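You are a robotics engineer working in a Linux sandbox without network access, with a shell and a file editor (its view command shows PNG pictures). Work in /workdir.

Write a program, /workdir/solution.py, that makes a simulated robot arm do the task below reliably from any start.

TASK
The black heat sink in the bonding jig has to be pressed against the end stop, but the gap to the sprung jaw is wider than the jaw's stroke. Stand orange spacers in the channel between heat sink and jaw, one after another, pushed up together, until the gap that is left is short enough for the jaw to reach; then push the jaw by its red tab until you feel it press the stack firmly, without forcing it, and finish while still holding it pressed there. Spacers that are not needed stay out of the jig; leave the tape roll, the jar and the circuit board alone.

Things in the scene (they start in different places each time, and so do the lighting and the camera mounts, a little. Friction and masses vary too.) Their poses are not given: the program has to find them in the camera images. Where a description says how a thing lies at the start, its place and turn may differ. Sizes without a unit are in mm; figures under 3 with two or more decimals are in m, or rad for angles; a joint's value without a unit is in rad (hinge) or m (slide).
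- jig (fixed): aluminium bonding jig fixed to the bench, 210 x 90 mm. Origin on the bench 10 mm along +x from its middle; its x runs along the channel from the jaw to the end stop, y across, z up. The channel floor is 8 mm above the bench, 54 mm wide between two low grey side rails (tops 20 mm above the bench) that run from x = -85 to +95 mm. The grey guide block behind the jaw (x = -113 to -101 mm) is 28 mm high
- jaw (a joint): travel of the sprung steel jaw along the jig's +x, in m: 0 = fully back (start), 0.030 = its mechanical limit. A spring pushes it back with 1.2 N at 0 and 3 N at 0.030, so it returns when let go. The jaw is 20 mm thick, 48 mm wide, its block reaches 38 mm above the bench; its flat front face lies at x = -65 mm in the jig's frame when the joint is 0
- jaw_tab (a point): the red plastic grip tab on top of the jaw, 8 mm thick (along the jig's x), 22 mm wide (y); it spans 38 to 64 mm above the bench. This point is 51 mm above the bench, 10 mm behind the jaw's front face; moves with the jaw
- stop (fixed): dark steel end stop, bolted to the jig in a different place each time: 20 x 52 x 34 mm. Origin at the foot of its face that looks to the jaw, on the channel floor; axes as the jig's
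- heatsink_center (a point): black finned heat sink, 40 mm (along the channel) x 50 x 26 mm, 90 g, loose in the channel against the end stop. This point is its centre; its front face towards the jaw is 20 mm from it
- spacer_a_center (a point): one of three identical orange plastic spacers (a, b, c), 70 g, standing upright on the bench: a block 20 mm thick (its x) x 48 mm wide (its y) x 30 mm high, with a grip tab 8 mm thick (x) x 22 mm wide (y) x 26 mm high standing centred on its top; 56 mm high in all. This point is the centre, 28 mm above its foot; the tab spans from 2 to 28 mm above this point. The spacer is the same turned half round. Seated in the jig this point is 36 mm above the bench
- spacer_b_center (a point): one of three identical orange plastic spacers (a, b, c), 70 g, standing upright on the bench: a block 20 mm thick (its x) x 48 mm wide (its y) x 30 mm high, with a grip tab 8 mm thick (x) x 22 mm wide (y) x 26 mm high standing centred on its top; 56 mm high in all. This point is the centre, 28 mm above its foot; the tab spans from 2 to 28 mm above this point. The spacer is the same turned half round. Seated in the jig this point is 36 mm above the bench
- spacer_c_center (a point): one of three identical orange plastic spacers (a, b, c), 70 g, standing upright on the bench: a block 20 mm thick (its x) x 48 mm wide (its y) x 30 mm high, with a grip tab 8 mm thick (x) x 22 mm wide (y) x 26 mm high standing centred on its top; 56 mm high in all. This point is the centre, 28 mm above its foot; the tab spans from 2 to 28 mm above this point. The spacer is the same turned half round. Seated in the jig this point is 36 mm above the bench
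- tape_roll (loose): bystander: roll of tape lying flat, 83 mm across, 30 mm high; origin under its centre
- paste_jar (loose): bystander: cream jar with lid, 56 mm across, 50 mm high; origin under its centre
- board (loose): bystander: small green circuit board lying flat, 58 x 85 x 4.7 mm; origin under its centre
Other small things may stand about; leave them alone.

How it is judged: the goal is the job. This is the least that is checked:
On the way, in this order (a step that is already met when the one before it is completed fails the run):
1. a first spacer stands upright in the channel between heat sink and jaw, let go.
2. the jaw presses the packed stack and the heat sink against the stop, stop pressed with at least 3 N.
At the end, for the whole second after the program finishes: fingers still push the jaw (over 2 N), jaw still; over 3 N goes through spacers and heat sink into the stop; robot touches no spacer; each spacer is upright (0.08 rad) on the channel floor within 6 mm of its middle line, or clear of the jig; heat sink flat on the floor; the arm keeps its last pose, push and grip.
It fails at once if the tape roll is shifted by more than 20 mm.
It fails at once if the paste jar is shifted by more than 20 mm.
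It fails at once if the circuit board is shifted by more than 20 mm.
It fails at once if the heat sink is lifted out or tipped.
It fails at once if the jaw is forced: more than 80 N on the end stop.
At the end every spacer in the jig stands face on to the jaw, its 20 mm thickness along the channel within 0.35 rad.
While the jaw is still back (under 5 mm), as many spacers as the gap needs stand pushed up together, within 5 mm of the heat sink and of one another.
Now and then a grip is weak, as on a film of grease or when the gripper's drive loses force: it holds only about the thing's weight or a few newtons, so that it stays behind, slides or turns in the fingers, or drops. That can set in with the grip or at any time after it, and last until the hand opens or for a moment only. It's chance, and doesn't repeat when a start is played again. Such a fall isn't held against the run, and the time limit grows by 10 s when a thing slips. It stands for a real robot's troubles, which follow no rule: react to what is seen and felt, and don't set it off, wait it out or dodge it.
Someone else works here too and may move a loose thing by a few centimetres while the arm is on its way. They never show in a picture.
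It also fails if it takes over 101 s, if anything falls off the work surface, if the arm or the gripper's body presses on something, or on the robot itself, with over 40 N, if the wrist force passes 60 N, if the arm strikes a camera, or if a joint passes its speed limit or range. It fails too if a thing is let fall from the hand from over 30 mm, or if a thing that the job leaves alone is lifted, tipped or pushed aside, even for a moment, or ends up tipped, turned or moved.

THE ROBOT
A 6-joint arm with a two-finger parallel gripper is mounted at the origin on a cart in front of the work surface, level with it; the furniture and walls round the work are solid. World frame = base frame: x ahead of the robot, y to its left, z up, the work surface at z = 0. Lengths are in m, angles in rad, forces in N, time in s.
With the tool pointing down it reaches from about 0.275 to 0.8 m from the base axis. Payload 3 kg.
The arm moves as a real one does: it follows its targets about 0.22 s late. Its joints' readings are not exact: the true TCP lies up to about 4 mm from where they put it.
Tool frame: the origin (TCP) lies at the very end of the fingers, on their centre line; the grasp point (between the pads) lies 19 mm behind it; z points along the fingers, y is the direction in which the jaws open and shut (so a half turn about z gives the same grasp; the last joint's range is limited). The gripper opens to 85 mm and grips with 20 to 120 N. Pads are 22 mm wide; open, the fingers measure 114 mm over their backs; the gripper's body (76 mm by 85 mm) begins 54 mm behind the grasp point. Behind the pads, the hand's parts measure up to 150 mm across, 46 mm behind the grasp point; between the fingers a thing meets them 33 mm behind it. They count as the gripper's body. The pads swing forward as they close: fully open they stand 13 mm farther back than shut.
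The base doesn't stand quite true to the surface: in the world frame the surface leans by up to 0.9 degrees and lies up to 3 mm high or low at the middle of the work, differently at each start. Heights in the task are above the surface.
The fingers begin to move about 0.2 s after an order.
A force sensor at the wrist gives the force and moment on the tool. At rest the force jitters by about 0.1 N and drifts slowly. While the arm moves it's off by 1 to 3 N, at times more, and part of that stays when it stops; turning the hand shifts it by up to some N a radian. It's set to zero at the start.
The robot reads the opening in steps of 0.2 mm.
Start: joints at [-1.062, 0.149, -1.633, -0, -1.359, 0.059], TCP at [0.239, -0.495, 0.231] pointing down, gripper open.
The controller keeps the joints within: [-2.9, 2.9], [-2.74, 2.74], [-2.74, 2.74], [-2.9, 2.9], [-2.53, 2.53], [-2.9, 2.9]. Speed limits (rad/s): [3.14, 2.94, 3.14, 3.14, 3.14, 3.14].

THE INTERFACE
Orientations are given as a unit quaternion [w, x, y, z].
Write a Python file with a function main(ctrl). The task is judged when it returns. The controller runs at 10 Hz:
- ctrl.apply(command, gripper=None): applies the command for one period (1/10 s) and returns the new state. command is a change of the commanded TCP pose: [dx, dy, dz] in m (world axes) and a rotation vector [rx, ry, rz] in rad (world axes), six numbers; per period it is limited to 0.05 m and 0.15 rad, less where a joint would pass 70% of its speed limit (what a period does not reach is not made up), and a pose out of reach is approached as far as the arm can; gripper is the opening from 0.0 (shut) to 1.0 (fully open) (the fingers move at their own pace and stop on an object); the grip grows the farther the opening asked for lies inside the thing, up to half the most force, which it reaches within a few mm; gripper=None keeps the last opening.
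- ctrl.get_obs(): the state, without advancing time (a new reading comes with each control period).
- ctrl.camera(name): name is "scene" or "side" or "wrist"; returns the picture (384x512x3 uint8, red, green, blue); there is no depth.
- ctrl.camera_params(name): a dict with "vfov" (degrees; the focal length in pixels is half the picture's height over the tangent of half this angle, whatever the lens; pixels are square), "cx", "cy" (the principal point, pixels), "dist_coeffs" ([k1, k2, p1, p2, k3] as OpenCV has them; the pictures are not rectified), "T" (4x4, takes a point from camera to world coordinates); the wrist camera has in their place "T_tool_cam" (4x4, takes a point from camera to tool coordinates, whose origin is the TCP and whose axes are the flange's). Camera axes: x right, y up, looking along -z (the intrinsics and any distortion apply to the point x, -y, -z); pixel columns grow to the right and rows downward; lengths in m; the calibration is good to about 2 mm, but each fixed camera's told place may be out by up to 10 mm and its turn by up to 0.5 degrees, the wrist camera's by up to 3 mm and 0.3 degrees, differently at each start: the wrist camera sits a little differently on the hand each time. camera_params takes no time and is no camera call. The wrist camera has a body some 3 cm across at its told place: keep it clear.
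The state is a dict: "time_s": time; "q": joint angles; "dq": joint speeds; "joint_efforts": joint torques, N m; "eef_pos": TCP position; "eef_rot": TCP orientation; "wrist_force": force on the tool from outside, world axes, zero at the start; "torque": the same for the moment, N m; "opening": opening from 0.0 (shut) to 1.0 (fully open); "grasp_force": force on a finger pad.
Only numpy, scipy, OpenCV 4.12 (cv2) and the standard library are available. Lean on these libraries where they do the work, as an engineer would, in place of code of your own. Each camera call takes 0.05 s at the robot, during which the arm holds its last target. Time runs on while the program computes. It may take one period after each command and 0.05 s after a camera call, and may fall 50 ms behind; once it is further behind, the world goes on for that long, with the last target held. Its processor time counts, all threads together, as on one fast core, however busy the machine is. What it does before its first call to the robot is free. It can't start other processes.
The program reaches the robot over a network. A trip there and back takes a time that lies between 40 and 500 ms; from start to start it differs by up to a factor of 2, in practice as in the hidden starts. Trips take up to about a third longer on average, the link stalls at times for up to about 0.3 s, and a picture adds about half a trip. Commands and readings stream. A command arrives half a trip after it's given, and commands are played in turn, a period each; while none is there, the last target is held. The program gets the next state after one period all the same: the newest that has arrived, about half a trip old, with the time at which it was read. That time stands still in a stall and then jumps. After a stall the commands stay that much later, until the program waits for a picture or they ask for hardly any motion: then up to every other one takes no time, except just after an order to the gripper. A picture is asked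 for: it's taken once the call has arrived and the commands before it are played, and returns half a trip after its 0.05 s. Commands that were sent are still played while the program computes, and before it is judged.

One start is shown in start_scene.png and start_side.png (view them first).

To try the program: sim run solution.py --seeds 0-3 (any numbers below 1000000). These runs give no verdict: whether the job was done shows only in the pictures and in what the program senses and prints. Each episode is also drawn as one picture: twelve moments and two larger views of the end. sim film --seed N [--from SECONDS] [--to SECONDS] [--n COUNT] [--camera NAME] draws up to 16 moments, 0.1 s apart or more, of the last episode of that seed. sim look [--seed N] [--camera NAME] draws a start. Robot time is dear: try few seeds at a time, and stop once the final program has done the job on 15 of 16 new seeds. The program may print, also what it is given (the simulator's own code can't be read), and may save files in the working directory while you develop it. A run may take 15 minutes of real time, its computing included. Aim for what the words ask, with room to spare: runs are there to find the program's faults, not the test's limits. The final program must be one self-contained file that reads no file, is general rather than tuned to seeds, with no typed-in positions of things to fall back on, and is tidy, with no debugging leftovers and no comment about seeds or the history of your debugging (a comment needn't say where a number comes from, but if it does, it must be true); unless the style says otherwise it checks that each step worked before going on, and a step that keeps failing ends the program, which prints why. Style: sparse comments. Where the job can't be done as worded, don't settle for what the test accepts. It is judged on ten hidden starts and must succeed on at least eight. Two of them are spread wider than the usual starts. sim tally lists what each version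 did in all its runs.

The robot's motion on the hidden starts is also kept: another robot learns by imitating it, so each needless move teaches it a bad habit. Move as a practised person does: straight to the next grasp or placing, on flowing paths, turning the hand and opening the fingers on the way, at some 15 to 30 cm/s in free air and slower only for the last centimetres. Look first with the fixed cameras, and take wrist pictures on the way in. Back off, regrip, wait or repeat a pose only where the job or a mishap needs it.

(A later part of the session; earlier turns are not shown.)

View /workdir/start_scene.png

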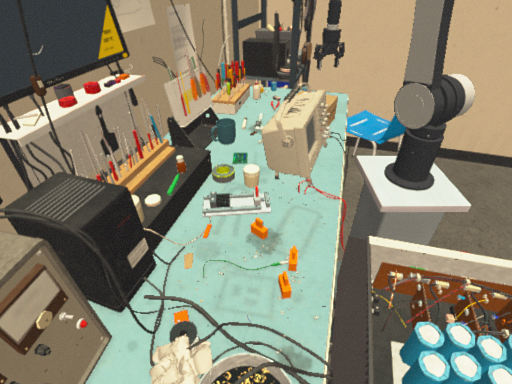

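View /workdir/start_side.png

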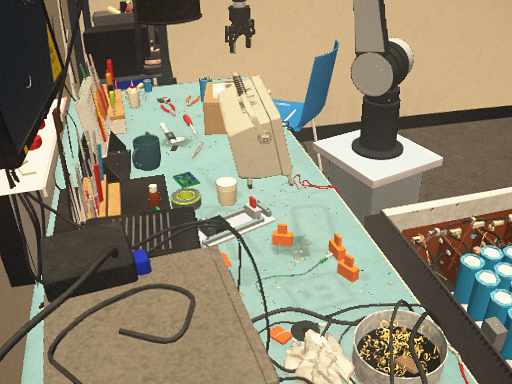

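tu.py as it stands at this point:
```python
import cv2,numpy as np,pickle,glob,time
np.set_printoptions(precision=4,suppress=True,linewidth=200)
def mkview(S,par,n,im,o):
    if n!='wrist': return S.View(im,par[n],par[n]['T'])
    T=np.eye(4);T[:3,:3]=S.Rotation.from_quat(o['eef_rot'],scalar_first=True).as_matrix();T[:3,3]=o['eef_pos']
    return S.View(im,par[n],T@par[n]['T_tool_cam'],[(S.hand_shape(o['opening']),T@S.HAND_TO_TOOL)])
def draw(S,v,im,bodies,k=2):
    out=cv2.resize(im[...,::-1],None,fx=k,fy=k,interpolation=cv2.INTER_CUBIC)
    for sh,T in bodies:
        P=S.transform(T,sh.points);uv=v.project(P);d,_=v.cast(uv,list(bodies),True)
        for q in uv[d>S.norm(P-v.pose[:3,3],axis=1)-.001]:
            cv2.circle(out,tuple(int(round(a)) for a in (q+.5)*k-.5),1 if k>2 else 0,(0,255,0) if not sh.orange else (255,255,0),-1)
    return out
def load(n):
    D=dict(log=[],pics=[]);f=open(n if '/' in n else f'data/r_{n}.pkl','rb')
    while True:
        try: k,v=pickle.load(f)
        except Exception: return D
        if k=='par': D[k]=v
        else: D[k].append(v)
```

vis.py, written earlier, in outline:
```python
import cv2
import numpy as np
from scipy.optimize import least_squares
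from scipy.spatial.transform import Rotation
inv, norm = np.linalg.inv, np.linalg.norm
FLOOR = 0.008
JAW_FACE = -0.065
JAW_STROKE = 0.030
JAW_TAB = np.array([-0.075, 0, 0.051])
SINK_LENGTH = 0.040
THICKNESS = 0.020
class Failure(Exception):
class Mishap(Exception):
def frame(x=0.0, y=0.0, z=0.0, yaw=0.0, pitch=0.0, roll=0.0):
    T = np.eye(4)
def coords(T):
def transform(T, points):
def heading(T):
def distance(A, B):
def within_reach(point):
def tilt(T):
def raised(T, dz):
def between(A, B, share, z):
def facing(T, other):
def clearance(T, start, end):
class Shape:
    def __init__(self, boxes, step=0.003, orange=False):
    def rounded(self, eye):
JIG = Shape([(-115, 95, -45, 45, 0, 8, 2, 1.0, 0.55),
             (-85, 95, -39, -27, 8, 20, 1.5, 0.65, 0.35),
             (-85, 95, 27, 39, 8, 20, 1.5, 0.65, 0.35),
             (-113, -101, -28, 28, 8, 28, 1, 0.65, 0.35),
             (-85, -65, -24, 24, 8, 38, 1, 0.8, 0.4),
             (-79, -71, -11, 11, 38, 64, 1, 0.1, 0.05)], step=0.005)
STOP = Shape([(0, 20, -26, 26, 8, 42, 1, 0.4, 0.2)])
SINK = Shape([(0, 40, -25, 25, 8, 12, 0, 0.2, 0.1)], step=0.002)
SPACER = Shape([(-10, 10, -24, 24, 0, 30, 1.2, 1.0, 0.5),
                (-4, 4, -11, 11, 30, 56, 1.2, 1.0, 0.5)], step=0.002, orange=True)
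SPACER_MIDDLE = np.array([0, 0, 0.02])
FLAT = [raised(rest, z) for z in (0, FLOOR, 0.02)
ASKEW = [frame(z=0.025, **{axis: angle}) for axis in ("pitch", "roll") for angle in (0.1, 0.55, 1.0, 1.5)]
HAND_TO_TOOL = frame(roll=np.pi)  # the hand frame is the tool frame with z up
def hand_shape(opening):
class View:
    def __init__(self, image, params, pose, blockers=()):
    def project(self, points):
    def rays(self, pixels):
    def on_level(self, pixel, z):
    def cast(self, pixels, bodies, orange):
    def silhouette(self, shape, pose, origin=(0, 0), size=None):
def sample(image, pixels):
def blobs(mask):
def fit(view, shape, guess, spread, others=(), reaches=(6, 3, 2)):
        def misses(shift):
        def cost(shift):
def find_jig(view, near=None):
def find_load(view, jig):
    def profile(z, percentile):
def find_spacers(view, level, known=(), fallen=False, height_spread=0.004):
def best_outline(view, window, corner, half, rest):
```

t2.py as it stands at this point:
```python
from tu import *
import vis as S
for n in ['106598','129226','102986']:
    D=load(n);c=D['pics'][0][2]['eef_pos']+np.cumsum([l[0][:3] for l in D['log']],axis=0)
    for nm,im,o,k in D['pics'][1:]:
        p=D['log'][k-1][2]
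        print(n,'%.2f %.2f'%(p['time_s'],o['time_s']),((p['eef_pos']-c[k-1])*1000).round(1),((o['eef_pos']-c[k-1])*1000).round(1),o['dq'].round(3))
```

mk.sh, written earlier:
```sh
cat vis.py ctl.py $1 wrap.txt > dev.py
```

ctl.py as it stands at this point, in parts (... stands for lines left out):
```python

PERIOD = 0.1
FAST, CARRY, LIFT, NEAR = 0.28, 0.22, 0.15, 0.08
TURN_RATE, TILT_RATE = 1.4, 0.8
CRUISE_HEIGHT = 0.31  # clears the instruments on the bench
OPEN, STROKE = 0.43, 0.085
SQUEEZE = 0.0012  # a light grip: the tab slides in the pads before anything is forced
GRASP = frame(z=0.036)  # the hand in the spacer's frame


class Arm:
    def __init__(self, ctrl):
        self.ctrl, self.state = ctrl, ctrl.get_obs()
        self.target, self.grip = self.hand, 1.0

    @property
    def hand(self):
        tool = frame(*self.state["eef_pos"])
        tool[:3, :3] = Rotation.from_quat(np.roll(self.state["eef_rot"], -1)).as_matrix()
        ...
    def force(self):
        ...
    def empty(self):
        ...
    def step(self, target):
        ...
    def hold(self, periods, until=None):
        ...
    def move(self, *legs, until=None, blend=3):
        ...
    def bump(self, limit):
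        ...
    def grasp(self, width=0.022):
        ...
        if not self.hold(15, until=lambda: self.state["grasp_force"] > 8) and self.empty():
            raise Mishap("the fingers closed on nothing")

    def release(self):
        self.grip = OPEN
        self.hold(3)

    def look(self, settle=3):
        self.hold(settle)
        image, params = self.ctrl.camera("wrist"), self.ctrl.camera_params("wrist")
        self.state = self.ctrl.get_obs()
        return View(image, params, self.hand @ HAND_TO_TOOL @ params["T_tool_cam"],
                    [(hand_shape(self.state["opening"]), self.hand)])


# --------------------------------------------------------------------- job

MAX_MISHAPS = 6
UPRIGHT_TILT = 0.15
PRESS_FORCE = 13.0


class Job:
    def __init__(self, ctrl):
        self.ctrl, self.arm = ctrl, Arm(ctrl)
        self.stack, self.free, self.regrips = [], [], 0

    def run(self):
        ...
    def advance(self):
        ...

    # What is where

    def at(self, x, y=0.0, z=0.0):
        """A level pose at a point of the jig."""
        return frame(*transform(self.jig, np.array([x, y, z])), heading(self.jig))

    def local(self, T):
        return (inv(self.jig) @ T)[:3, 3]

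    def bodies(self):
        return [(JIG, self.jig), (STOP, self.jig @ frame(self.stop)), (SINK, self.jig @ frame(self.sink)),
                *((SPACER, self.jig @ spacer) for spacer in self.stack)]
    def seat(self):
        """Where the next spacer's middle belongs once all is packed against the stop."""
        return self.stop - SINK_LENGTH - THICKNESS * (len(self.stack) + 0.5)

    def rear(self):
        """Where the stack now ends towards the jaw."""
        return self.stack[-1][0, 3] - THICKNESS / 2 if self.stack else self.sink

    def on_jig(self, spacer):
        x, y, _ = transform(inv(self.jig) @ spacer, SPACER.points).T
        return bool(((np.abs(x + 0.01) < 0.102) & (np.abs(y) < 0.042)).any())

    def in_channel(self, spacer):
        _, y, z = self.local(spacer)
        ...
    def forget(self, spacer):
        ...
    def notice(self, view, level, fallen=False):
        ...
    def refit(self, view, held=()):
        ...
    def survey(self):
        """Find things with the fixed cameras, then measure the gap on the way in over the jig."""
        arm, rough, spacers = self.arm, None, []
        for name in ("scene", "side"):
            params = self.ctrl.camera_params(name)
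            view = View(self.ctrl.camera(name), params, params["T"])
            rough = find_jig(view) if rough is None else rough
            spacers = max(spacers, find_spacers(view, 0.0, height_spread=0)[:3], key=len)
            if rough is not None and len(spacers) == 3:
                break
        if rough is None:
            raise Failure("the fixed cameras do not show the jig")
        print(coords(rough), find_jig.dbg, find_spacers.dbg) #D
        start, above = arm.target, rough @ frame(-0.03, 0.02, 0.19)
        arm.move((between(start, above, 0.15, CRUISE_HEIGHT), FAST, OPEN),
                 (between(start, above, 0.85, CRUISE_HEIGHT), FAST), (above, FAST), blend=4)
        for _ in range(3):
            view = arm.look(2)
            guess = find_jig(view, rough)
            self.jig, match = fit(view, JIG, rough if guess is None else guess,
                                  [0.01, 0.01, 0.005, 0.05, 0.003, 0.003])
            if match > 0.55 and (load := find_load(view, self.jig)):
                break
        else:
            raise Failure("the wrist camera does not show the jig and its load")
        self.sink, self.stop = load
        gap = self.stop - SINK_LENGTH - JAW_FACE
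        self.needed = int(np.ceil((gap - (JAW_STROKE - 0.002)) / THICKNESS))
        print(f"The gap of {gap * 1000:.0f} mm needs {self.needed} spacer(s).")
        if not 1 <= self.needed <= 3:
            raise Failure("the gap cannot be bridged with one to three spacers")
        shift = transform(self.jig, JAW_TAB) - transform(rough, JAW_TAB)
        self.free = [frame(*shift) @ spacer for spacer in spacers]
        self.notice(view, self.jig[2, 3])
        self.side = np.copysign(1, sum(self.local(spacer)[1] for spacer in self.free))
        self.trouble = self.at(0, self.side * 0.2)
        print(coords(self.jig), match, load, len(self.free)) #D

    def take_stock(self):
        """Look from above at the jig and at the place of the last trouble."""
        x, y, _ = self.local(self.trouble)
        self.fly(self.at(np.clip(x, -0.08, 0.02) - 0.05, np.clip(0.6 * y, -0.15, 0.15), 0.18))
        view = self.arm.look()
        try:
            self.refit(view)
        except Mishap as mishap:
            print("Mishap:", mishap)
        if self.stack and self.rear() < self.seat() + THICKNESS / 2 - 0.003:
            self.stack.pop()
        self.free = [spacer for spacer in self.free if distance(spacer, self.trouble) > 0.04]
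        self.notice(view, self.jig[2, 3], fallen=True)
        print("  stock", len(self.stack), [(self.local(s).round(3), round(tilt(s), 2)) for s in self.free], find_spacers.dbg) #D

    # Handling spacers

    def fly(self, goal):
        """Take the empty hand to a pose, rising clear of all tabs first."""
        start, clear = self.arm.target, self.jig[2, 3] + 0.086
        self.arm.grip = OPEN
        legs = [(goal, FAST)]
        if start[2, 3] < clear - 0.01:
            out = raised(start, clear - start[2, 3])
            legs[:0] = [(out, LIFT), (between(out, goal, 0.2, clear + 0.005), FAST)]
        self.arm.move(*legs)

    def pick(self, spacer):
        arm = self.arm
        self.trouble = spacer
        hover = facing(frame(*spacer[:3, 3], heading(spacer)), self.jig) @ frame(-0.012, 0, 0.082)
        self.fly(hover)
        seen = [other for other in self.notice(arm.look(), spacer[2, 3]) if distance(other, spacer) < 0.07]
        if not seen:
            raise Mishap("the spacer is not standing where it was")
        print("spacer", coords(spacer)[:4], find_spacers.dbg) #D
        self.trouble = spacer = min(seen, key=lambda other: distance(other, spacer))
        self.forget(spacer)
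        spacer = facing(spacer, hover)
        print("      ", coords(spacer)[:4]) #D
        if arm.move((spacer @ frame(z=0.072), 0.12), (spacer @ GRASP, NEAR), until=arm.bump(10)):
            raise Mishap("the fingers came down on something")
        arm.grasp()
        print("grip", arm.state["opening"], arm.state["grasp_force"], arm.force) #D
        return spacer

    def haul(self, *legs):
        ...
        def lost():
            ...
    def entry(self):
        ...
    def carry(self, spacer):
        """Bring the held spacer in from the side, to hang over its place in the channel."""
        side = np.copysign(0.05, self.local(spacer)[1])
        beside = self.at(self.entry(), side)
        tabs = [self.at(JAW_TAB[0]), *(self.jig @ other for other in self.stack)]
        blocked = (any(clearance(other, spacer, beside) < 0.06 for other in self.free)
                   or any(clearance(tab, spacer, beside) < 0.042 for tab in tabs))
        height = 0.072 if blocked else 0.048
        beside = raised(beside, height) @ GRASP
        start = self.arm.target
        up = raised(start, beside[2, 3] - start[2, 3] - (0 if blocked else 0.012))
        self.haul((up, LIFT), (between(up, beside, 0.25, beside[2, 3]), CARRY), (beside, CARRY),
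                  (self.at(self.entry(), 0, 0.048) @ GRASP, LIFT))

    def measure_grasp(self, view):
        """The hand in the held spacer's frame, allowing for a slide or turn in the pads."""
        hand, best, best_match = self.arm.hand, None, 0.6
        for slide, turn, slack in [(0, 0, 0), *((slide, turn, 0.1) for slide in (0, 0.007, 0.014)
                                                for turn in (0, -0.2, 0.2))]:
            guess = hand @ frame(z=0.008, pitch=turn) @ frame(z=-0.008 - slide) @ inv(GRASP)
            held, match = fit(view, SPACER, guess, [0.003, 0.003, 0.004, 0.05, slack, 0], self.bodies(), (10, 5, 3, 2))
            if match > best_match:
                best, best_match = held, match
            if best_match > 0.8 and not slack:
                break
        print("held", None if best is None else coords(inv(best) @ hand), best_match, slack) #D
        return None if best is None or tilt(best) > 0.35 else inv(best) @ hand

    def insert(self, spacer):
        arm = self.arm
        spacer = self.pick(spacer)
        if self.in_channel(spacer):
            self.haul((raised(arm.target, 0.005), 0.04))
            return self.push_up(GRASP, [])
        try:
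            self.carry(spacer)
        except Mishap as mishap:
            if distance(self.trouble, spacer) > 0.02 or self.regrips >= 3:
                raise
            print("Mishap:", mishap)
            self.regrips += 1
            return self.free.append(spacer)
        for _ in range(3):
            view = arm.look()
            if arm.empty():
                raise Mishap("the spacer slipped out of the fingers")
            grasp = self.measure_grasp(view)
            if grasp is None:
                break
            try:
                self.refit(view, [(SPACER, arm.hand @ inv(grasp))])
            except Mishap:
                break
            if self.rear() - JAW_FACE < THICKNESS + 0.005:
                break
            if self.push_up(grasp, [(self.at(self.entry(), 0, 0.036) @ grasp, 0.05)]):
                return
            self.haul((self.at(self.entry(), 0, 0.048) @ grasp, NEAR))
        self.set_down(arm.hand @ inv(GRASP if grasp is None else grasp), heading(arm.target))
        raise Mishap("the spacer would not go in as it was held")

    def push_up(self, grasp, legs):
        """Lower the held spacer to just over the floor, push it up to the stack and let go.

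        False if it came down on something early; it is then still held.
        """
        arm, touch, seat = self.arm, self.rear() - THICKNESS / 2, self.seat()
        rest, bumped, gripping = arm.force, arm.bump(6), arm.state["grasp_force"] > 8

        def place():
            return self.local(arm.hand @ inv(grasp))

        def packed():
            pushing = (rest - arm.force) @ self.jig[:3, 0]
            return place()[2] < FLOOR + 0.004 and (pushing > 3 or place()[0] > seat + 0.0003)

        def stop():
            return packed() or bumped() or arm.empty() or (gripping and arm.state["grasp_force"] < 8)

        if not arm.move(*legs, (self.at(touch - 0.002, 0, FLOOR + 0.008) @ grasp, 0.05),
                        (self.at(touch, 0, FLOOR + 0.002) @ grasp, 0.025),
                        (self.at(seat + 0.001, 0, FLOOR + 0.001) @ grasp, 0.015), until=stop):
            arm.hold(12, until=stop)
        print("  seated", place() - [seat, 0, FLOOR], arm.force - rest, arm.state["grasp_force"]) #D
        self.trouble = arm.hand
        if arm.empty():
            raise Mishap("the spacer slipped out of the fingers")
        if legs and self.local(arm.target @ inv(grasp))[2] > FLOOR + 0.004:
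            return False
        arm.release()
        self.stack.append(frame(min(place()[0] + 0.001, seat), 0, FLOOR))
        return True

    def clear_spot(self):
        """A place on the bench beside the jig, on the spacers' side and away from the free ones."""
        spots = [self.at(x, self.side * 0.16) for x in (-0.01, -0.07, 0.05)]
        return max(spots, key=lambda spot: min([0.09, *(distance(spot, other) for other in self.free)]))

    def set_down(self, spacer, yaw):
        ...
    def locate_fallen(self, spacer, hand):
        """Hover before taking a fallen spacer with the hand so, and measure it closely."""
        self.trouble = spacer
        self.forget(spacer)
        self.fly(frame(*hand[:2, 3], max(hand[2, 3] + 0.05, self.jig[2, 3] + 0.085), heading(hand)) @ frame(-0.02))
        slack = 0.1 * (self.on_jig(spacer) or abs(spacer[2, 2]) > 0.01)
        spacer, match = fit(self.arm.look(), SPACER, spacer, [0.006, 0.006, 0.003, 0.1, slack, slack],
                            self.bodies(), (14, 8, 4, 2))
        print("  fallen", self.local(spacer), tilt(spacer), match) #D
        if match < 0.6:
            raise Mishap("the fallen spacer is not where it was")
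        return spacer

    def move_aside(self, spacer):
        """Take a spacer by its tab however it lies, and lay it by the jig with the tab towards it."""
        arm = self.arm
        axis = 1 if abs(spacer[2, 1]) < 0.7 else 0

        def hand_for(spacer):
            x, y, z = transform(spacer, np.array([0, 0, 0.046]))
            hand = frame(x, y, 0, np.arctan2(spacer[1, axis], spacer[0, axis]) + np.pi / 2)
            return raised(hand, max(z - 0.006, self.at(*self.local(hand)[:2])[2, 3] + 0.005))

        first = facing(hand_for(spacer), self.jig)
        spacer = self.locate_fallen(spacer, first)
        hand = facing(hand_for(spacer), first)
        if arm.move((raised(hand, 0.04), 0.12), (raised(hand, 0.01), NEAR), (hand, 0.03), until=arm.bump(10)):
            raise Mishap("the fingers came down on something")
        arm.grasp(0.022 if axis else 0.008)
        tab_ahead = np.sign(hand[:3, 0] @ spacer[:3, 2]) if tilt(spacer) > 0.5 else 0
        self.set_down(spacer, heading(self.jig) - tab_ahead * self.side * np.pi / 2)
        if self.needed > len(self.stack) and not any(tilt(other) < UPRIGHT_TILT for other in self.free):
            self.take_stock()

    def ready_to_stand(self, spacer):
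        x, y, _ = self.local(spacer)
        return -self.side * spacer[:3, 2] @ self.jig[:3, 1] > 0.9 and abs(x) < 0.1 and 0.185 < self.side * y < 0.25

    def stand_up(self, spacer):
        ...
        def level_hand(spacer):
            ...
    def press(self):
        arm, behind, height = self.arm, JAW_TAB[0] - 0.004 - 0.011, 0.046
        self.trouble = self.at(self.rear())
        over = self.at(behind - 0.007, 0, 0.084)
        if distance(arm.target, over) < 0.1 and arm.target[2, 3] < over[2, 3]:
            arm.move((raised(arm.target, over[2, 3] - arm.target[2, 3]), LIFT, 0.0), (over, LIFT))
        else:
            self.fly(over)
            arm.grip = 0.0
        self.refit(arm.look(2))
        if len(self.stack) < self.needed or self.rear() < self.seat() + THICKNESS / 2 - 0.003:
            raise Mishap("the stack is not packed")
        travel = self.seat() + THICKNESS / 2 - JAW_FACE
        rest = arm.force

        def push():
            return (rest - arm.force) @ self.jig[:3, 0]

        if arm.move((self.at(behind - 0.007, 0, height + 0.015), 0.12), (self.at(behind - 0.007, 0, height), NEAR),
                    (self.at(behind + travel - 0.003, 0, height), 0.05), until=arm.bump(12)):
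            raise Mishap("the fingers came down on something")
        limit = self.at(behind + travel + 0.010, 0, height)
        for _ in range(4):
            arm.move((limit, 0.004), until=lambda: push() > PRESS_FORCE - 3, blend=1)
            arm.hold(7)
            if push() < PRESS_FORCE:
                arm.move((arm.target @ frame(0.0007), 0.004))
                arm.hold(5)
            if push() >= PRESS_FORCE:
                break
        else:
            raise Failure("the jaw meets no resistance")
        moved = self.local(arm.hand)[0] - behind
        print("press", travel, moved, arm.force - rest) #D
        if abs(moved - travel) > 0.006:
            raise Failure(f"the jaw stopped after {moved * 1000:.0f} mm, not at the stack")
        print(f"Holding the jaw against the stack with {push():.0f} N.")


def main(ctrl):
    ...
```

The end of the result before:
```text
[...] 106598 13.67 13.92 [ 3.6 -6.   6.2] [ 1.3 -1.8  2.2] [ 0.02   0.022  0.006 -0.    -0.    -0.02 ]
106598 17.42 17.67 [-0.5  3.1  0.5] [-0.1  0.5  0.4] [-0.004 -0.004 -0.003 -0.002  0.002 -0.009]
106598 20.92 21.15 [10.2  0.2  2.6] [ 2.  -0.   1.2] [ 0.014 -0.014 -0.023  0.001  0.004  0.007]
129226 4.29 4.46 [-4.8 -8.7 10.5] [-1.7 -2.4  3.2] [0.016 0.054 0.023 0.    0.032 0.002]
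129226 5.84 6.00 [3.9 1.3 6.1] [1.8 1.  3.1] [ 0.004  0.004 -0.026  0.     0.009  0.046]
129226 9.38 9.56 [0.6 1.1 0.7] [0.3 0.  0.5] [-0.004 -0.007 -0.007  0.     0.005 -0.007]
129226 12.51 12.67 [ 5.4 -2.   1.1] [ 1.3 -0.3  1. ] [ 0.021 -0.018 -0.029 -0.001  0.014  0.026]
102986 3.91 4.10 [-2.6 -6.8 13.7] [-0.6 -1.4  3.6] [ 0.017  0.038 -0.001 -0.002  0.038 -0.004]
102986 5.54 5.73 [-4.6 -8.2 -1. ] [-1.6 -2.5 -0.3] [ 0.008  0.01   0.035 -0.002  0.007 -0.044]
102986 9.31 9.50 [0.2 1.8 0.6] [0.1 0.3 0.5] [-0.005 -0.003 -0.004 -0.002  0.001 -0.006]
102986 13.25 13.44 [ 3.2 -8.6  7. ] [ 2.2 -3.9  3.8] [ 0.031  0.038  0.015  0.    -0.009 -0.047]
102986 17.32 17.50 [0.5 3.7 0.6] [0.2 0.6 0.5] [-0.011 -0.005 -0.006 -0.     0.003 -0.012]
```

```bash
cd /workdir; python - <<'E'
s=open('ctl.py').read()
def rep(a,b,n=1):
    global s
    assert s.count(a)>=1,a
    s=s.replace(a,b)
rep('GRASP = frame(z=0.036)','GRASP = frame(z=0.0375)')
rep('''

class Arm:''','''
# The side of the oscilloscope, part of the furniture: the hand stays at a y above these, by x.
WALL_X, WALL_Y = (0.485, 0.505, 0.55), (0.075, 0.027, 0.0)
KNUCKLE_OUT, KNUCKLE_UP = 0.070, 0.060


def lean_for(pose, below=0.0):
    """The least roll, about a point so far below the fingertips, that keeps the knuckles off the wall."""
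    x, y, _ = transform(pose, np.array([0, -KNUCKLE_OUT, 0]))
    room = y + KNUCKLE_OUT - np.interp(x, WALL_X, WALL_Y)
    leans = np.linspace(0, 0.7, 71)
    reach = KNUCKLE_OUT * np.cos(leans) - (KNUCKLE_UP + below) * np.sin(leans)
    return leans[min((reach > room).sum(), len(leans) - 1)]


class Arm:''')
rep('''    def look(self, settle=3):
        self.hold(settle)
        image, params = self.ctrl.camera("wrist"), self.ctrl.camera_params("wrist")
        self.state = self.ctrl.get_obs()
''','''    def look(self, settle=4):
        self.hold(settle)
        for _ in range(3):
            image, params = self.ctrl.camera("wrist"), self.ctrl.camera_params("wrist")
            self.state = self.ctrl.get_obs()
            if np.abs(self.state["dq"][:3]).max() < 0.06:
                break
''')
rep('''    def local(self, T):''','''    def slot(self, x, z, y=0.0):
        """A spacer in the channel with its lowest edge at z, leaning away from the wall if it must."""
        lean = min(lean_for(self.at(self.seat() - 0.006), GRASP[2, 3]), MAX_SPACER_LEAN)
        edge = min(0.024, 0.027 - 0.011 * np.tan(lean))
        return self.at(x, y + edge, z) @ frame(roll=-lean) @ frame(y=-0.024)

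    def local(self, T):''')
rep('UPRIGHT_TILT = 0.15\n','UPRIGHT_TILT = 0.15\nMAX_SPACER_LEAN = 0.45\n')
rep('rough @ frame(-0.03, 0.02, 0.19)','rough @ frame(-0.03, 0.035, 0.19)')
rep('np.clip(0.6 * y, -0.15, 0.15), 0.18','np.clip(0.6 * y, 0.05, 0.15), 0.18')
rep("        self.side = np.copysign(1, sum(self.local(spacer)[1] for spacer in self.free))\n        self.trouble = self.at(0, self.side * 0.2)\n","        self.trouble = self.at(0, 0.2)\n")
rep('self.side * 0.16','0.16');rep('0.185 < self.side * y < 0.25','0.185 < y < 0.25');rep('-self.side * spacer[:3, 2]','-spacer[:3, 2]');rep('tab_ahead * self.side * np.pi','tab_ahead * np.pi')
rep("on the spacers' side and away from the free ones","away from the wall and from the free spacers")
rep('''        if self.stack and self.rear() < self.seat() + THICKNESS / 2 - 0.003:
            self.stack.pop()
        self.free = [spacer for spacer in self.free if distance(spacer, self.trouble) > 0.04]
        self.notice(view, self.jig[2, 3], fallen=True)
''','''        if self.stack and not self.stack_will_do():
            self.stack.pop()
        self.free = [spacer for spacer in self.free if distance(spacer, self.trouble) > 0.04]
        self.notice(view, self.jig[2, 3], fallen=True)
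''')
rep('''    def on_jig(self''','''    def stack_will_do(self):
        """Whether it is packed, or else leaves room for the next spacer, which will push it up."""
        if len(self.stack) < self.needed:
            return self.rear() - JAW_FACE > THICKNESS + 0.005
        return self.rear() > self.seat() + THICKNESS / 2 - 0.003

    def on_jig(self''')
rep('''            if self.rear() - JAW_FACE < THICKNESS + 0.005:''','''            if not self.stack_will_do():''')
rep("or self.rear() < self.seat() + THICKNESS / 2 - 0.003:","or not self.stack_will_do():")
a=s.index('    def fly(self');b=s.index('    def haul(')
s=s[:a]+'''    def way_out(self):
        """The hand drawn back along its fingers until they are above all tabs."""
        start = self.arm.target
        return start @ frame(z=max(self.jig[2, 3] + 0.086 - start[2, 3], 0) / start[2, 2])

    def fly(self, goal):
        """Take the open hand to a pose."""
        self.arm.grip, out = OPEN, self.way_out()
        legs = [(goal, FAST)]
        if out[2, 3] > self.arm.target[2, 3] + 0.01:
            legs[:0] = [(out, LIFT), (between(out, goal, 0.2, out[2, 3] + 0.005), FAST)]
        self.arm.move(*legs)

    def pick(self, spacer):
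        arm = self.arm
        self.trouble = spacer
        hover = facing(frame(*spacer[:3, 3], heading(spacer)), self.jig)
        if self.in_channel(spacer):
            hover = self.slot(self.local(spacer)[0], FLOOR)
        hover = hover @ frame(-0.012, 0, 0.082)
        self.fly(hover)
        seen = [other for other in self.notice(arm.look(), spacer[2, 3]) if distance(other, spacer) < 0.07]
        if not seen:
            raise Mishap("the spacer is not standing where it was")
        print("spacer", coords(spacer)[:4], find_spacers.dbg) #D
        self.trouble = spacer = min(seen, key=lambda other: distance(other, spacer))
        self.forget(spacer)
        spacer = facing(spacer, hover)
        print("      ", coords(spacer)[:4]) #D
        if self.in_channel(spacer):
            spacer = self.slot(self.local(spacer)[0], FLOOR)
            arm.grip = OPEN + tilt(spacer)
        if arm.move((spacer @ frame(z=0.072), 0.12), (spacer @ GRASP, NEAR), until=arm.bump(10)):
            raise Mishap("the fingers came down on something")
        arm.grasp()
        print("grip", arm.state["opening"], arm.state["grasp_force"], arm.force) #D
        return spacer

'''+s[b:]
rep('''        side = np.copysign(0.05, self.local(spacer)[1])
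        beside = self.at(self.entry(), side)
''','''        beside = self.slot(self.entry(), 0.048, 0.05)
''')
rep('''        height = 0.072 if blocked else 0.048
        beside = raised(beside, height) @ GRASP
''','''        beside = raised(beside, 0.024 if blocked else 0) @ GRASP
''')
rep("(self.at(self.entry(), 0, 0.048) @ GRASP, LIFT)","(self.slot(self.entry(), 0.048) @ GRASP, LIFT)")
rep("self.at(self.entry(), 0, 0.036)","self.slot(self.entry(), 0.036)");rep("self.at(self.entry(), 0, 0.048)","self.slot(self.entry(), 0.048)")
rep("self.at(touch - 0.002, 0, FLOOR + 0.008)","self.slot(touch - 0.002, FLOOR + 0.008)")
rep("self.at(touch, 0, FLOOR + 0.002)","self.slot(touch, FLOOR + 0.0025)")
rep("self.at(seat + 0.001, 0, FLOOR + 0.001)","self.slot(seat + 0.001, FLOOR + 0.0012)")
rep("tilt(best) > 0.35","tilt(inv(best) @ hand) > 0.35")
rep('''        def place():
            return self.local(arm.hand @ inv(grasp))
''','''        def place(hand):
            return self.local(hand @ inv(grasp) @ frame(y=0.024))
''')
rep("place()[2] < FLOOR + 0.004 and (pushing > 3 or place()[0] > seat + 0.0003)","z < FLOOR + 0.004 and (pushing > 3 or x > seat + 0.0003)")
rep("            pushing = (rest","            x, _, z = place(arm.hand)\n            pushing = (rest")
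rep("place() - [seat, 0, FLOOR]","place(arm.hand) - [seat, 0.024, FLOOR], tilt(arm.target)")
rep("self.local(arm.target @ inv(grasp))[2]","place(arm.target)[2]")
rep("place()[0] + 0.001","place(arm.hand)[0] + 0.001")
rep("            view = arm.look()\n            if arm.empty","            view = arm.look(3)\n            if arm.empty")
rep('''        self.forget(spacer)
        self.fly(frame(*hand''','''        self.forget(spacer)
        if lean_for(frame(*hand[:3, 3])) > 0.1:
            raise Failure("a spacer has fallen where the hand cannot reach it")
        self.fly(frame(*hand''')
a=s.index('        over = self.at(behind');b=s.index('        if len(self.stack) < self.needed or not')
s=s[:a]+'''        lean = lean_for(self.at(behind - 0.007))

        def pusher(travel, z=height):
            return self.at(behind + travel, -0.008 * np.tan(lean), height) @ frame(roll=-lean) @ frame(z=(z - height) / np.cos(lean))

        over, out = pusher(-0.007, 0.084), self.way_out()
        if distance(out, over) < 0.12 and out[2, 3] < over[2, 3] + 0.01:
            arm.move((out, LIFT, 0.0), (pusher(self.local(out)[0] - behind, 0.086), LIFT), (over, LIFT))
        else:
            self.fly(over @ frame(y=0.03))
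            arm.move((over, LIFT, 0.0))
        self.refit(arm.look())
'''+s[b:]
rep('''        if arm.move((self.at(behind - 0.007, 0, height + 0.015), 0.12), (self.at(behind - 0.007, 0, height), NEAR),
                    (self.at(behind + travel - 0.003, 0, height), 0.05), until=arm.bump(12)):''','''        if arm.move((pusher(-0.007, height + 0.015), 0.12), (pusher(-0.007), NEAR), (pusher(travel - 0.003), 0.05),
                    until=arm.bump(12)):''')
rep("self.at(behind + travel + 0.010, 0, height)","pusher(travel + 0.010)")
open('ctl.py','w').write(s)
E
sh mk.sh; sim run dev.py --seeds 57,21,22,59
```

```text
seed 57: ran (26.33 s, 1.07 s of it while the program computed)
  peaks (forces smoothed over 0.04 s; joint_speed as a share of its limit): {'wrist_N': 24.97, 'joint_speed': 0.47}
  printed:
    0.0 data/r_856731.pkl
    0.8 [0.5362 0.0964 0.     0.0584 0.     0.    ] (np.float64(0.7304864202151324), np.float64(0.48239409401119476)) [np.float64(0.93), np.float64(0.94), np.float64(0.9)]
    4.3 The gap of 52 mm needs 2 spacer(s).
    4.4 [ 0.5481  0.1035  0.0006 -0.076  -0.0019 -0.0039] 0.8989 (np.float64(-0.013499999999999963), np.float64(0.026797973261268315)) 3
    6.0 spacer [ 0.5266  0.3139 -0.003   1.1326] [np.float64(0.9), np.float64(0.97)]
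    6.0        [0.5276 0.3124 0.0025 1.1354]
    7.5 grip 0.2499 19.7681 [-0.2961 -0.3546  6.5011]
    9.7 held [0.0014 0.0008 0.0386 0.008  0.     0.    ] 0.9146 0
    9.8   refit [ 0.5479  0.1021  0.0019 -0.0766 -0.0019 -0.0034] 0.7574 0.0268 0.0268 0.9351
    11.4   seated [-0.0003 -0.0005  0.001 ] 0.0 [-3.3108 -0.1803 -0.2872] 19.4081
    14.0 spacer [0.6531 0.297  0.0015 1.4631] [np.float64(1.0)]
    14.0        [0.649  0.2984 0.0003 1.4704]
    15.5 grip 0.2499 21.2161 [-0.2095 -0.4297  5.6392]
    17.9 held [ 0.0011  0.001   0.0361 -0.0006  0.0001 -0.    ] 0.8667 0
    18.0   refit [ 0.547   0.1029  0.0028 -0.0763 -0.002  -0.0063] 0.8319 0.0268 0.0278 0.4697
    18.0   last [-0.0239 -0.001   0.008 ] 0.9152 seat -0.0232
    20.0   seated [0.0004 0.0006 0.0015] 0.2 [-3.0273  1.5037 -0.0098] 20.9882
    22.1   refit [ 0.5474  0.1037  0.0015 -0.0775 -0.0002 -0.0046] 0.6617 0.0268 0.0268 0.0
    22.1   last [-0.0439  0.0024  0.008 ] 0.9912 seat -0.0432
    24.9 press 0.0118 0.0117 [-20.8968  -0.0999  13.8086]
    24.9 Holding the jaw against the stack with 21 N.
seed 21: ran (26.38 s, 1.43 s of it while the program computed)
  peaks (forces smoothed over 0.04 s; joint_speed as a share of its limit): {'wrist_N': 26.86, 'joint_speed': 0.34}
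  printed:
    0.0 data/r_839487.pkl
    0.8 [ 0.4892  0.1163  0.     -0.2166  0.      0.    ] (np.float64(0.7027369373371976), np.float64(0.3708272296228352)) [np.float64(0.9), np.float64(0.86), np.float64(0.98)]
    4.4 The gap of 66 mm needs 2 spacer(s).
    4.5 [ 0.4896  0.1308  0.0016 -0.1972  0.0043 -0.0099] 0.866 (np.float64(4.85722573273506e-17), np.float64(0.04052437585948909)) 3
    6.1 spacer [ 0.4506  0.2885 -0.0045  2.461 ] [np.float64(0.93), np.float64(0.9)]
    6.1        [ 0.4517  0.2867  0.0022 -0.6661]
    7.6 grip 0.2499 20.7765 [-0.1247 -0.297   6.1691]
    9.7 held [ 0.0001  0.0016  0.0384 -0.0036 -0.0346  0.0021] 0.8652 0.1
    9.7   refit [ 0.4889  0.1279  0.0038 -0.1966  0.0046 -0.0139] 0.8352 0.0405 0.0404 0.9271
    11.5   seated [-0.0009 -0.0007  0.0005] 0.1326 [-2.8729  0.9627 -0.9887] 20.5628
    13.9 spacer [0.5089 0.3853 0.0009 2.6516] [np.float64(0.94)]
    13.9        [ 0.5076  0.3843 -0.0001 -0.504 ]
    15.4 grip 0.2499 21.2797 [-0.1042 -0.2566  5.5875]
    17.9 held [-0.0005  0.0017  0.0372  0.001  -0.0306 -0.0001] 0.8764 0.1
    17.9   refit [ 0.4892  0.1292  0.004  -0.1973  0.0055 -0.0172] 0.988 0.0404 0.0403 0.9444
    17.9   last [-0.0106  0.002   0.008 ] 0.9392 seat -0.0096
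    19.9   seated [-0.0004 -0.0006  0.0008] 0.0857 [-3.7712  0.7038 -0.7766] 20.9958
    21.9   refit [ 0.4887  0.1297  0.004  -0.1979  0.0075 -0.0194] 0.824 0.0404 0.0404 0.0
    21.9   last [-0.0305  0.0012  0.008 ] 1.0 seat -0.0296
    24.9 press 0.0254 0.0253 [-22.1617  -1.5118  15.5108]
    24.9 Holding the jaw against the stack with 22 N.
seed 22: ran (35.28 s, 1.16 s of it while the program computed)
  peaks (forces smoothed over 0.04 s; joint_speed as a share of its limit): {'wrist_N': 22.49, 'joint_speed': 0.57}
  printed:
    0.0 data/r_882590.pkl
    0.5 [0.6079 0.1352 0.     0.1334 0.     0.    ] (np.float64(0.7203117288019342), np.float64(0.44440957181818314)) [np.float64(0.94), np.float64(0.98), np.float64(0.98)]
    4.3 The gap of 70 mm needs 3 spacer(s).
    4.4 [ 0.6135  0.128  -0.0027  0.1168  0.0025 -0.0091] 0.8161 (np.float64(0.004500000000000053), np.float64(0.04494317052184871)) 3
    6.1 spacer [ 0.5444  0.3377 -0.0075 -0.1485] [np.float64(0.97)]
    6.1        [ 0.5446  0.3389 -0.004  -0.1683]
    7.6 grip 0.2499 21.7251 [-0.1797  0.0793  5.1761]
    9.9 held [ 0.0004  0.0015  0.0379 -0.0002 -0.0275  0.    ] 0.8764 0.1
    9.9   refit [ 0.6117  0.1265 -0.002   0.1156  0.0028 -0.01  ] 0.7755 0.0449 0.0454 0.9221
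    11.7   seated [-0.0003 -0.0005  0.0009] 0.0275 [-3.0552 -1.2973 -0.4296] 21.4509
    14.0 spacer [ 0.4571  0.3061 -0.0081  1.9752] [np.float64(0.95)]
    14.0        [ 0.4565  0.307  -0.0039 -1.1682]
    15.5 grip 0.2499 22.1989 [-0.8625 -0.448   6.9913]
    17.8 held [-0.0003  0.0016  0.0374 -0.0018 -0.     -0.    ] 0.9663 0
    17.8   refit [ 0.6117  0.1263 -0.0017  0.1165  0.0032 -0.0113] 0.8283 0.0454 0.0453 0.9773
    17.8   last [-0.0051 -0.001   0.008 ] 0.9272 seat -0.0046
    19.5   seated [-0.0007 -0.0003  0.0008] 0.0 [-6.6913 -0.8751  1.7442] 22.0132
    22.4 spacer [ 0.4474  0.4838 -0.0025  1.1992] [np.float64(0.96)]
    22.4        [ 0.4478  0.4803 -0.0042  1.1565]
    23.9 grip 0.2499 21.813 [ 0.2602 -0.201   5.3998]
    26.9 held [-0.      0.0013  0.0378 -0.002  -0.0335  0.0001] 0.8764 0.1
    26.9   refit [ 0.6116  0.1265 -0.0017  0.1167  0.0034 -0.012 ] 0.8533 0.0454 0.0453 0.8605
    26.9   last [-0.0256 -0.0012  0.008 ] 0.92 seat -0.0246
    28.6   seated [-0.0005 -0.0002  0.0009] 0.0335 [-3.1508 -0.9393 -0.7838] 21.471
    30.4   refit [ 0.6114  0.1272 -0.0019  0.1157  0.0049 -0.0126] 0.9023 0.0454 0.0454 0.0
    30.4   last [-0.045  -0.0011  0.008 ] 0.9674 seat -0.0446
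    33.8 press 0.0104 0.012 [-16.4754  -0.3531  15.5391]
    33.8 Holding the jaw against the stack with 16 N.
seed 59: ran (17.69 s, 1.18 s of it while the program computed)
  peaks (forces smoothed over 0.04 s; joint_speed as a share of its limit): {'wrist_N': 33.56, 'joint_speed': 0.35}; upsets: ['spacer_a was moved 15 mm at 5.2 s']
  printed:
    0.0 data/r_851193.pkl
    0.7 [ 0.492   0.1142  0.     -0.1666  0.      0.    ] (np.float64(0.725424217055784), np.float64(0.548863409362732)) [np.float64(0.86), np.float64(0.87), np.float64(0.96)]
    4.3 The gap of 44 mm needs 1 spacer(s).
    4.4 [ 0.4954  0.1146  0.     -0.2427  0.0021 -0.0077] 0.8571 (np.float64(-0.02199999999999997), np.float64(0.018700732710223544)) 3
    6.0 spacer [ 0.4812  0.2564 -0.0043  0.2711] [np.float64(0.98), np.float64(0.9), np.float64(0.97)]
    6.0        [ 0.4811  0.2542 -0.0013  0.2468]
    7.5 grip 0.2499 21.6212 [-0.6583  0.051   5.8136]
    9.4 held [ 0.0005  0.0005  0.0385 -0.0031 -0.0273  0.    ] 0.8764 0.1
    9.4   refit [ 0.4947  0.1127  0.0041 -0.2439  0.0019 -0.0094] 0.6526 0.0187 0.0187 0.85
    11.2   seated [-0.0002 -0.0007  0.0009] 0.2118 [-5.0368  1.4562 -0.4031] 21.3149
    13.3   refit [ 0.4944  0.113   0.0013 -0.2444  0.0022 -0.0118] 0.832 0.0187 0.0189 0.55
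    13.3   last [-0.0318  0.0029  0.008 ] 0.9467 seat -0.0313
    16.3 press 0.0237 0.0237 [-27.1607   1.0786  20.4251]
    16.3 Holding the jaw against the stack with 27 N.
seed 21 drawn, picture: /workdir/pics/film_19_21.png
seed 22 drawn, picture: /workdir/pics/film_19_22.png
seed 57 drawn, picture: /workdir/pics/film_19_57.png
seed 59 drawn, picture: /workdir/pics/film_19_59.png
4 run
```

View /workdir/pics/film_19_59.png

```bash
cd /workdir; cat > t2.py <<'E'
from tu import *
import vis as S,sys
D=load(sys.argv[1]);c=D['pics'][0][2]['eef_pos']+np.cumsum([l[0][:3] for l in D['log']],axis=0)
for cc,(cmd,g,o) in zip(c,D['log']):
    if float(sys.argv[2])<o['time_s']<float(sys.argv[3]): print('%.2f'%o['time_s'],cc,o['eef_pos'],round(g,2),o['wrist_force'].round(1),round(o['opening'],3),round(o['grasp_force'],1))
E
python t2.py 851193 9.3 17
```

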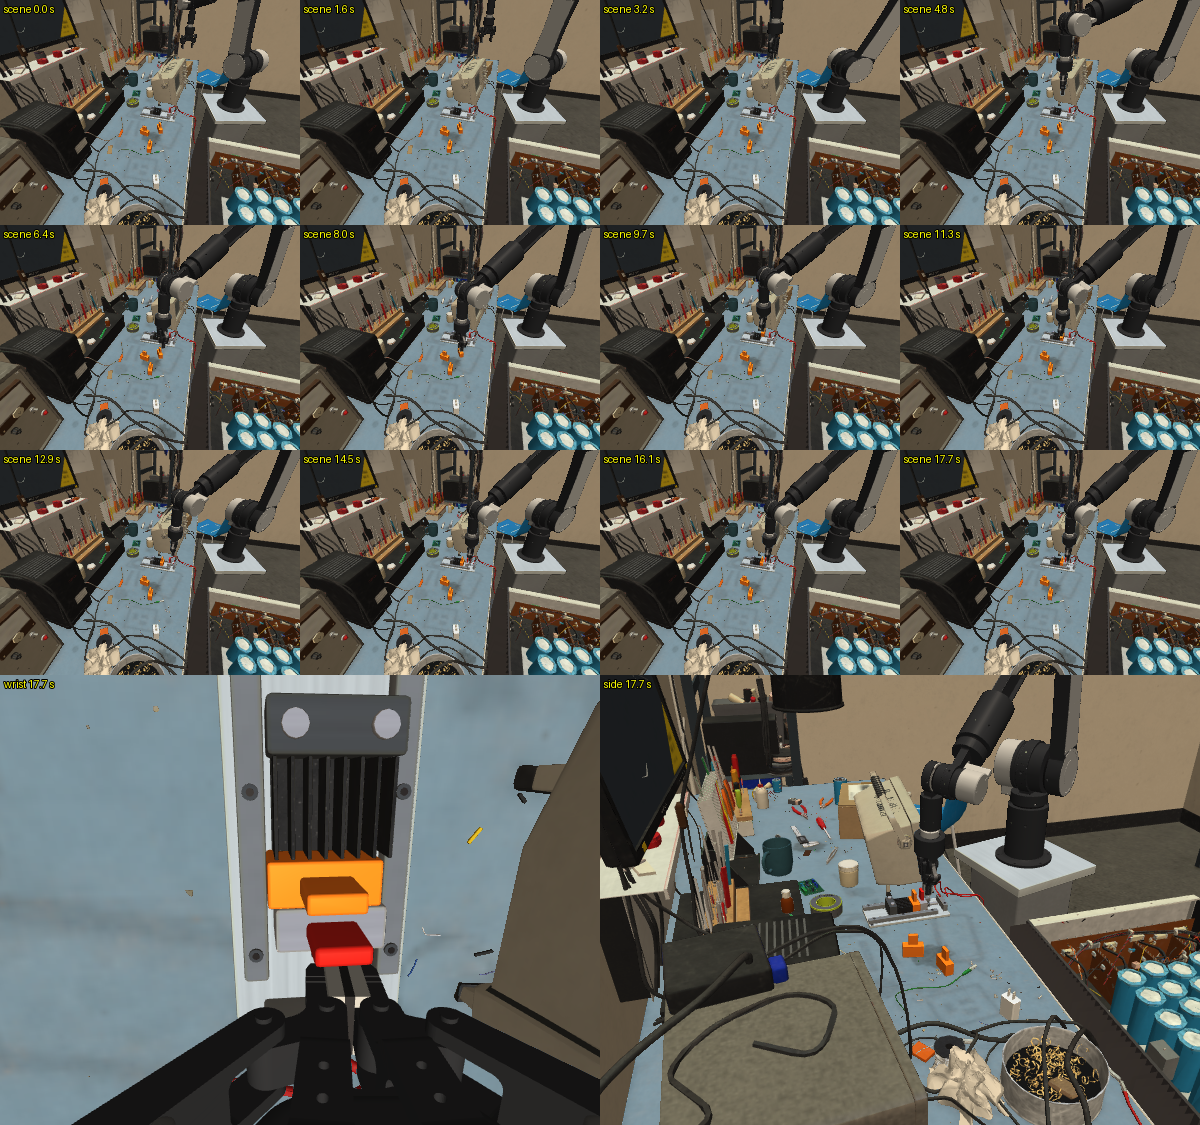

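```text
9.52 [0.4605 0.1312 0.0876] [0.4601 0.1311 0.0899] 0.24 [-0.1  0.1 -0.7] 0.25 21.3
9.62 [0.4608 0.131  0.0843] [0.4604 0.131  0.0898] 0.24 [-0.5  0.1 -0.5] 0.25 21.3
9.72 [0.4613 0.1307 0.0794] [0.461  0.1299 0.0891] 0.24 [-0.3 -0.1 -0.5] 0.25 21.3
9.82 [0.4622 0.1304 0.0745] [0.462  0.1281 0.0877] 0.24 [-0. -0.  0.] 0.25 21.3
9.91 [0.4631 0.1301 0.0696] [0.463  0.1279 0.0861] 0.24 [-0.9 -0.  -0.2] 0.25 21.3
10.02 [0.464  0.1298 0.0651] [0.4636 0.1289 0.082 ] 0.24 [-0.5  0.3 -0.5] 0.25 21.3
10.12 [0.4649 0.1296 0.0615] [0.4636 0.1294 0.0761] 0.24 [-0.3  0.6 -0.6] 0.25 21.3
10.21 [0.4657 0.1293 0.0589] [0.4639 0.1295 0.0708] 0.24 [-0.5 -0.2 -0.4] 0.25 21.3
10.32 [0.4667 0.1291 0.0571] [0.4644 0.1295 0.0657] 0.24 [-0.8 -0.7 -0.6] 0.25 21.3
10.42 [0.4675 0.1289 0.0561] [0.465  0.1297 0.0622] 0.24 [-0.3  0.2 -0.5] 0.25 21.3
10.52 [0.4679 0.1288 0.0557] [0.4653 0.1298 0.0594] 0.24 [-0.7 -0.1 -0.3] 0.25 21.3
10.52 [0.468  0.1287 0.0556] [0.4653 0.1298 0.0594] 0.24 [-0.7 -0.1 -0.3] 0.25 21.3
10.72 [0.468  0.1287 0.0556] [0.4654 0.1298 0.0559] 0.24 [-0.9  0.1 -0.6] 0.25 21.3
10.82 [0.468  0.1287 0.0556] [0.4654 0.1297 0.0552] 0.24 [-0.7  0.  -0.2] 0.25 21.3
10.91 [0.468  0.1287 0.0556] [0.4654 0.1297 0.055 ] 0.24 [-0.8  0.2 -0.3] 0.25 21.3
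11.02 [0.468  0.1287 0.0556] [0.4656 0.129  0.0548] 0.24 [-0.7  0.3 -0.6] 0.25 21.3
11.11 [0.468  0.1287 0.0556] [0.4662 0.1285 0.055 ] 0.24 [-1.9  0.1 -0.9] 0.25 21.3
11.22 [0.468  0.1287 0.0556] [0.4668 0.1284 0.0553] 0.24 [-5.4  1.5 -0.8] 0.25 21.3
11.32 [0.468  0.1287 0.0556] [0.4669 0.1284 0.0554] 0.43 [-6.7  2.  -0.7] 0.25 21.3
11.42 [0.468  0.1287 0.0556] [0.4669 0.1284 0.0554] 0.43 [-6.6  2.  -0.7] 0.25 21.3
11.52 [0.468  0.1287 0.0556] [0.4669 0.1284 0.0554] 0.43 [-6.6  2.1 -0.7] 0.25 21.3
11.62 [0.4681 0.1298 0.0605] [0.4672 0.1284 0.0555] 0.43 [-0.5  0.2 -0.4] 0.304 0.0
11.72 [0.4684 0.1319 0.0703] [0.468  0.1288 0.0561] 0.43 [-0.3  0.2 -0.1] 0.429 0.0
11.81 [0.4681 0.1323 0.0818] [0.4683 0.129  0.0563] 0.43 [-0.5  0.  -0.1] 0.429 0.0
11.91 [0.4656 0.1301 0.0883] [0.4692 0.1294 0.0572] 0.0 [-0.5 -0.2 -0.6] 0.429 0.1
12.02 [0.458  0.1281 0.0899] [0.4687 0.1286 0.063 ] 0.0 [-1.5  0.4 -0.9] 0.429 0.0
12.12 [0.4461 0.1288 0.0896] [0.4689 0.1296 0.0733] 0.0 [-0.2  0.3  0.4] 0.429 0.0
12.22 [0.4315 0.1324 0.0891] [0.4693 0.1314 0.0841] 0.0 [0.2 0.8 0.6] 0.375 0.0
12.32 [0.4169 0.136  0.0887] [0.4648 0.1304 0.0907] 0.0 [0.6 0.5 1.1] 0.201 0.0
12.42 [0.407  0.1384 0.0884] [0.4522 0.1286 0.0913] 0.0 [-1.5 -0.5  0.6] 0.024 0.0
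12.52 [0.4019 0.1397 0.0883] [0.4406 0.1276 0.0914] 0.0 [-0.3 -0.2  0.9] 0.0 0.0
12.62 [0.4016 0.1398 0.0883] [0.4283 0.1291 0.0915] 0.0 [-0.3 -0.8  0.6] 0.0 0.0
12.72 [0.4016 0.1398 0.0883] [0.417  0.1327 0.0909] 0.0 [-0.6 -0.8  0.5] 0.0 0.0
12.81 [0.4016 0.1398 0.0883] [0.4094 0.1358 0.0902] 0.0 [-1.  -0.4 -0. ] 0.0 0.0
12.92 [0.4016 0.1398 0.0883] [0.4049 0.138  0.0897] 0.0 [-0.6  0.3 -0.8] 0.0 0.0
13.02 [0.4016 0.1398 0.0883] [0.4032 0.139  0.0893] 0.0 [-0.6 -0.3 -0. ] 0.0 0.0
13.41 [0.4015 0.1394 0.0843] [0.4018 0.1395 0.0888] 0.0 [-0.1 -0.1 -0.2] 0.0 0.0
13.51 [0.4012 0.1388 0.0763] [0.4018 0.1396 0.0887] 0.0 [-0.  -0.1 -0.1] 0.0 0.0
13.61 [0.4008 0.1379 0.0655] [0.4023 0.1399 0.0877] 0.0 [-0.5 -0.1  0. ] 0.0 0.0
13.71 [0.4005 0.137  0.056 ] [0.4029 0.1403 0.0846] 0.0 [-0.1 -0.1  0.1] 0.0 0.0
13.81 [0.4019 0.136  0.0504] [0.4021 0.1402 0.0763] 0.0 [ 0.7 -0.3  0.6] 0.0 0.0
13.91 [0.405  0.1349 0.0476] [0.4007 0.1398 0.066 ] 0.0 [-0.6  0.5  0.6] 0.0 0.0
14.01 [0.4098 0.1337 0.0475] [0.4    0.1398 0.0575] 0.0 [-1.  -0.3  0.6] 0.0 0.0
14.11 [0.4147 0.1325 0.0475] [0.4011 0.1385 0.0517] 0.0 [-0.2  0.4  0.6] 0.0 0.0
14.21 [0.4195 0.1313 0.0475] [0.402  0.1348 0.0472] 0.0 [-0.8 -0.3  0.2] 0.0 0.0
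14.30 [0.4237 0.1303 0.0475] [0.406  0.1329 0.0461] 0.0 [-1.7  0.3 -0.1] 0.0 0.0
14.41 [0.4262 0.1296 0.0475] [0.4124 0.1317 0.0466] 0.0 [-3.9 -0.3 -1.8] 0.0 1.4
14.50 [0.4272 0.1294 0.0475] [0.4174 0.1307 0.047 ] 0.0 [-3.6 -0.4 -2.5] 0.0 1.4
14.61 [0.4276 0.1293 0.0475] [0.422  0.1298 0.0474] 0.0 [-3.3 -0.8 -2.7] 0.0 1.5
14.71 [0.428  0.1292 0.0475] [0.4247 0.1292 0.0476] 0.0 [-3.5 -1.  -2.3] 0.0 1.4
14.80 [0.4283 0.1291 0.0475] [0.4261 0.129  0.0477] 0.0 [-3.4 -0.5 -2.4] 0.0 1.4
14.91 [0.4287 0.129  0.0475] [0.427  0.1289 0.0479] 0.0 [-3.7 -0.8 -2.5] 0.0 1.4
15.01 [0.4291 0.1289 0.0475] [0.4277 0.1288 0.048 ] 0.0 [-3.8 -0.9 -1.8] 0.0 1.4
15.11 [0.4295 0.1288 0.0475] [0.4282 0.1288 0.048 ] 0.0 [-3.9 -1.1 -1.7] 0.0 1.4
15.21 [0.4299 0.1287 0.0475] [0.4287 0.1286 0.048 ] 0.0 [-3.7 -1.4 -1.6] 0.0 1.5
15.30 [0.4303 0.1286 0.0475] [0.4291 0.1286 0.048 ] 0.0 [-4.2 -1.7 -1.4] 0.0 1.5
15.41 [0.4307 0.1285 0.0475] [0.4296 0.1285 0.048 ] 0.0 [-4.3 -1.9 -1.4] 0.0 1.5
15.50 [0.4311 0.1284 0.0475] [0.4298 0.1284 0.048 ] 0.0 [-10.2  -0.5   4.1] 0.0 4.5
15.60 [0.4314 0.1283 0.0475] [0.4298 0.1284 0.048 ] 0.0 [-16.1  -0.3   9.6] 0.0 7.4
15.71 [0.4314 0.1283 0.0475] [0.4299 0.1284 0.0479] 0.0 [-22.4   0.1  15.6] 0.0 10.5
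15.81 [0.4314 0.1283 0.0475] [0.43   0.1284 0.0479] 0.0 [-27.    0.5  20.4] 0.0 12.9
15.91 [0.4314 0.1283 0.0475] [0.43   0.1284 0.0479] 0.0 [-27.    1.3  19.8] 0.0 12.9
16.01 [0.4314 0.1283 0.0475] [0.4299 0.1284 0.0479] 0.0 [-27.2   1.2  20. ] 0.0 13.1
16.11 [0.4314 0.1283 0.0475] [0.43   0.1284 0.0479] 0.0 [-27.3   1.2  20.1] 0.0 13.2
16.21 [0.4314 0.1283 0.0475] [0.4299 0.1284 0.0479] 0.0 [-27.4   1.1  20.2] 0.0 13.2
16.31 [0.4314 0.1283 0.0475] [0.43   0.1284 0.0479] 0.0 [-27.4   1.1  20.2] 0.0 13.2
```

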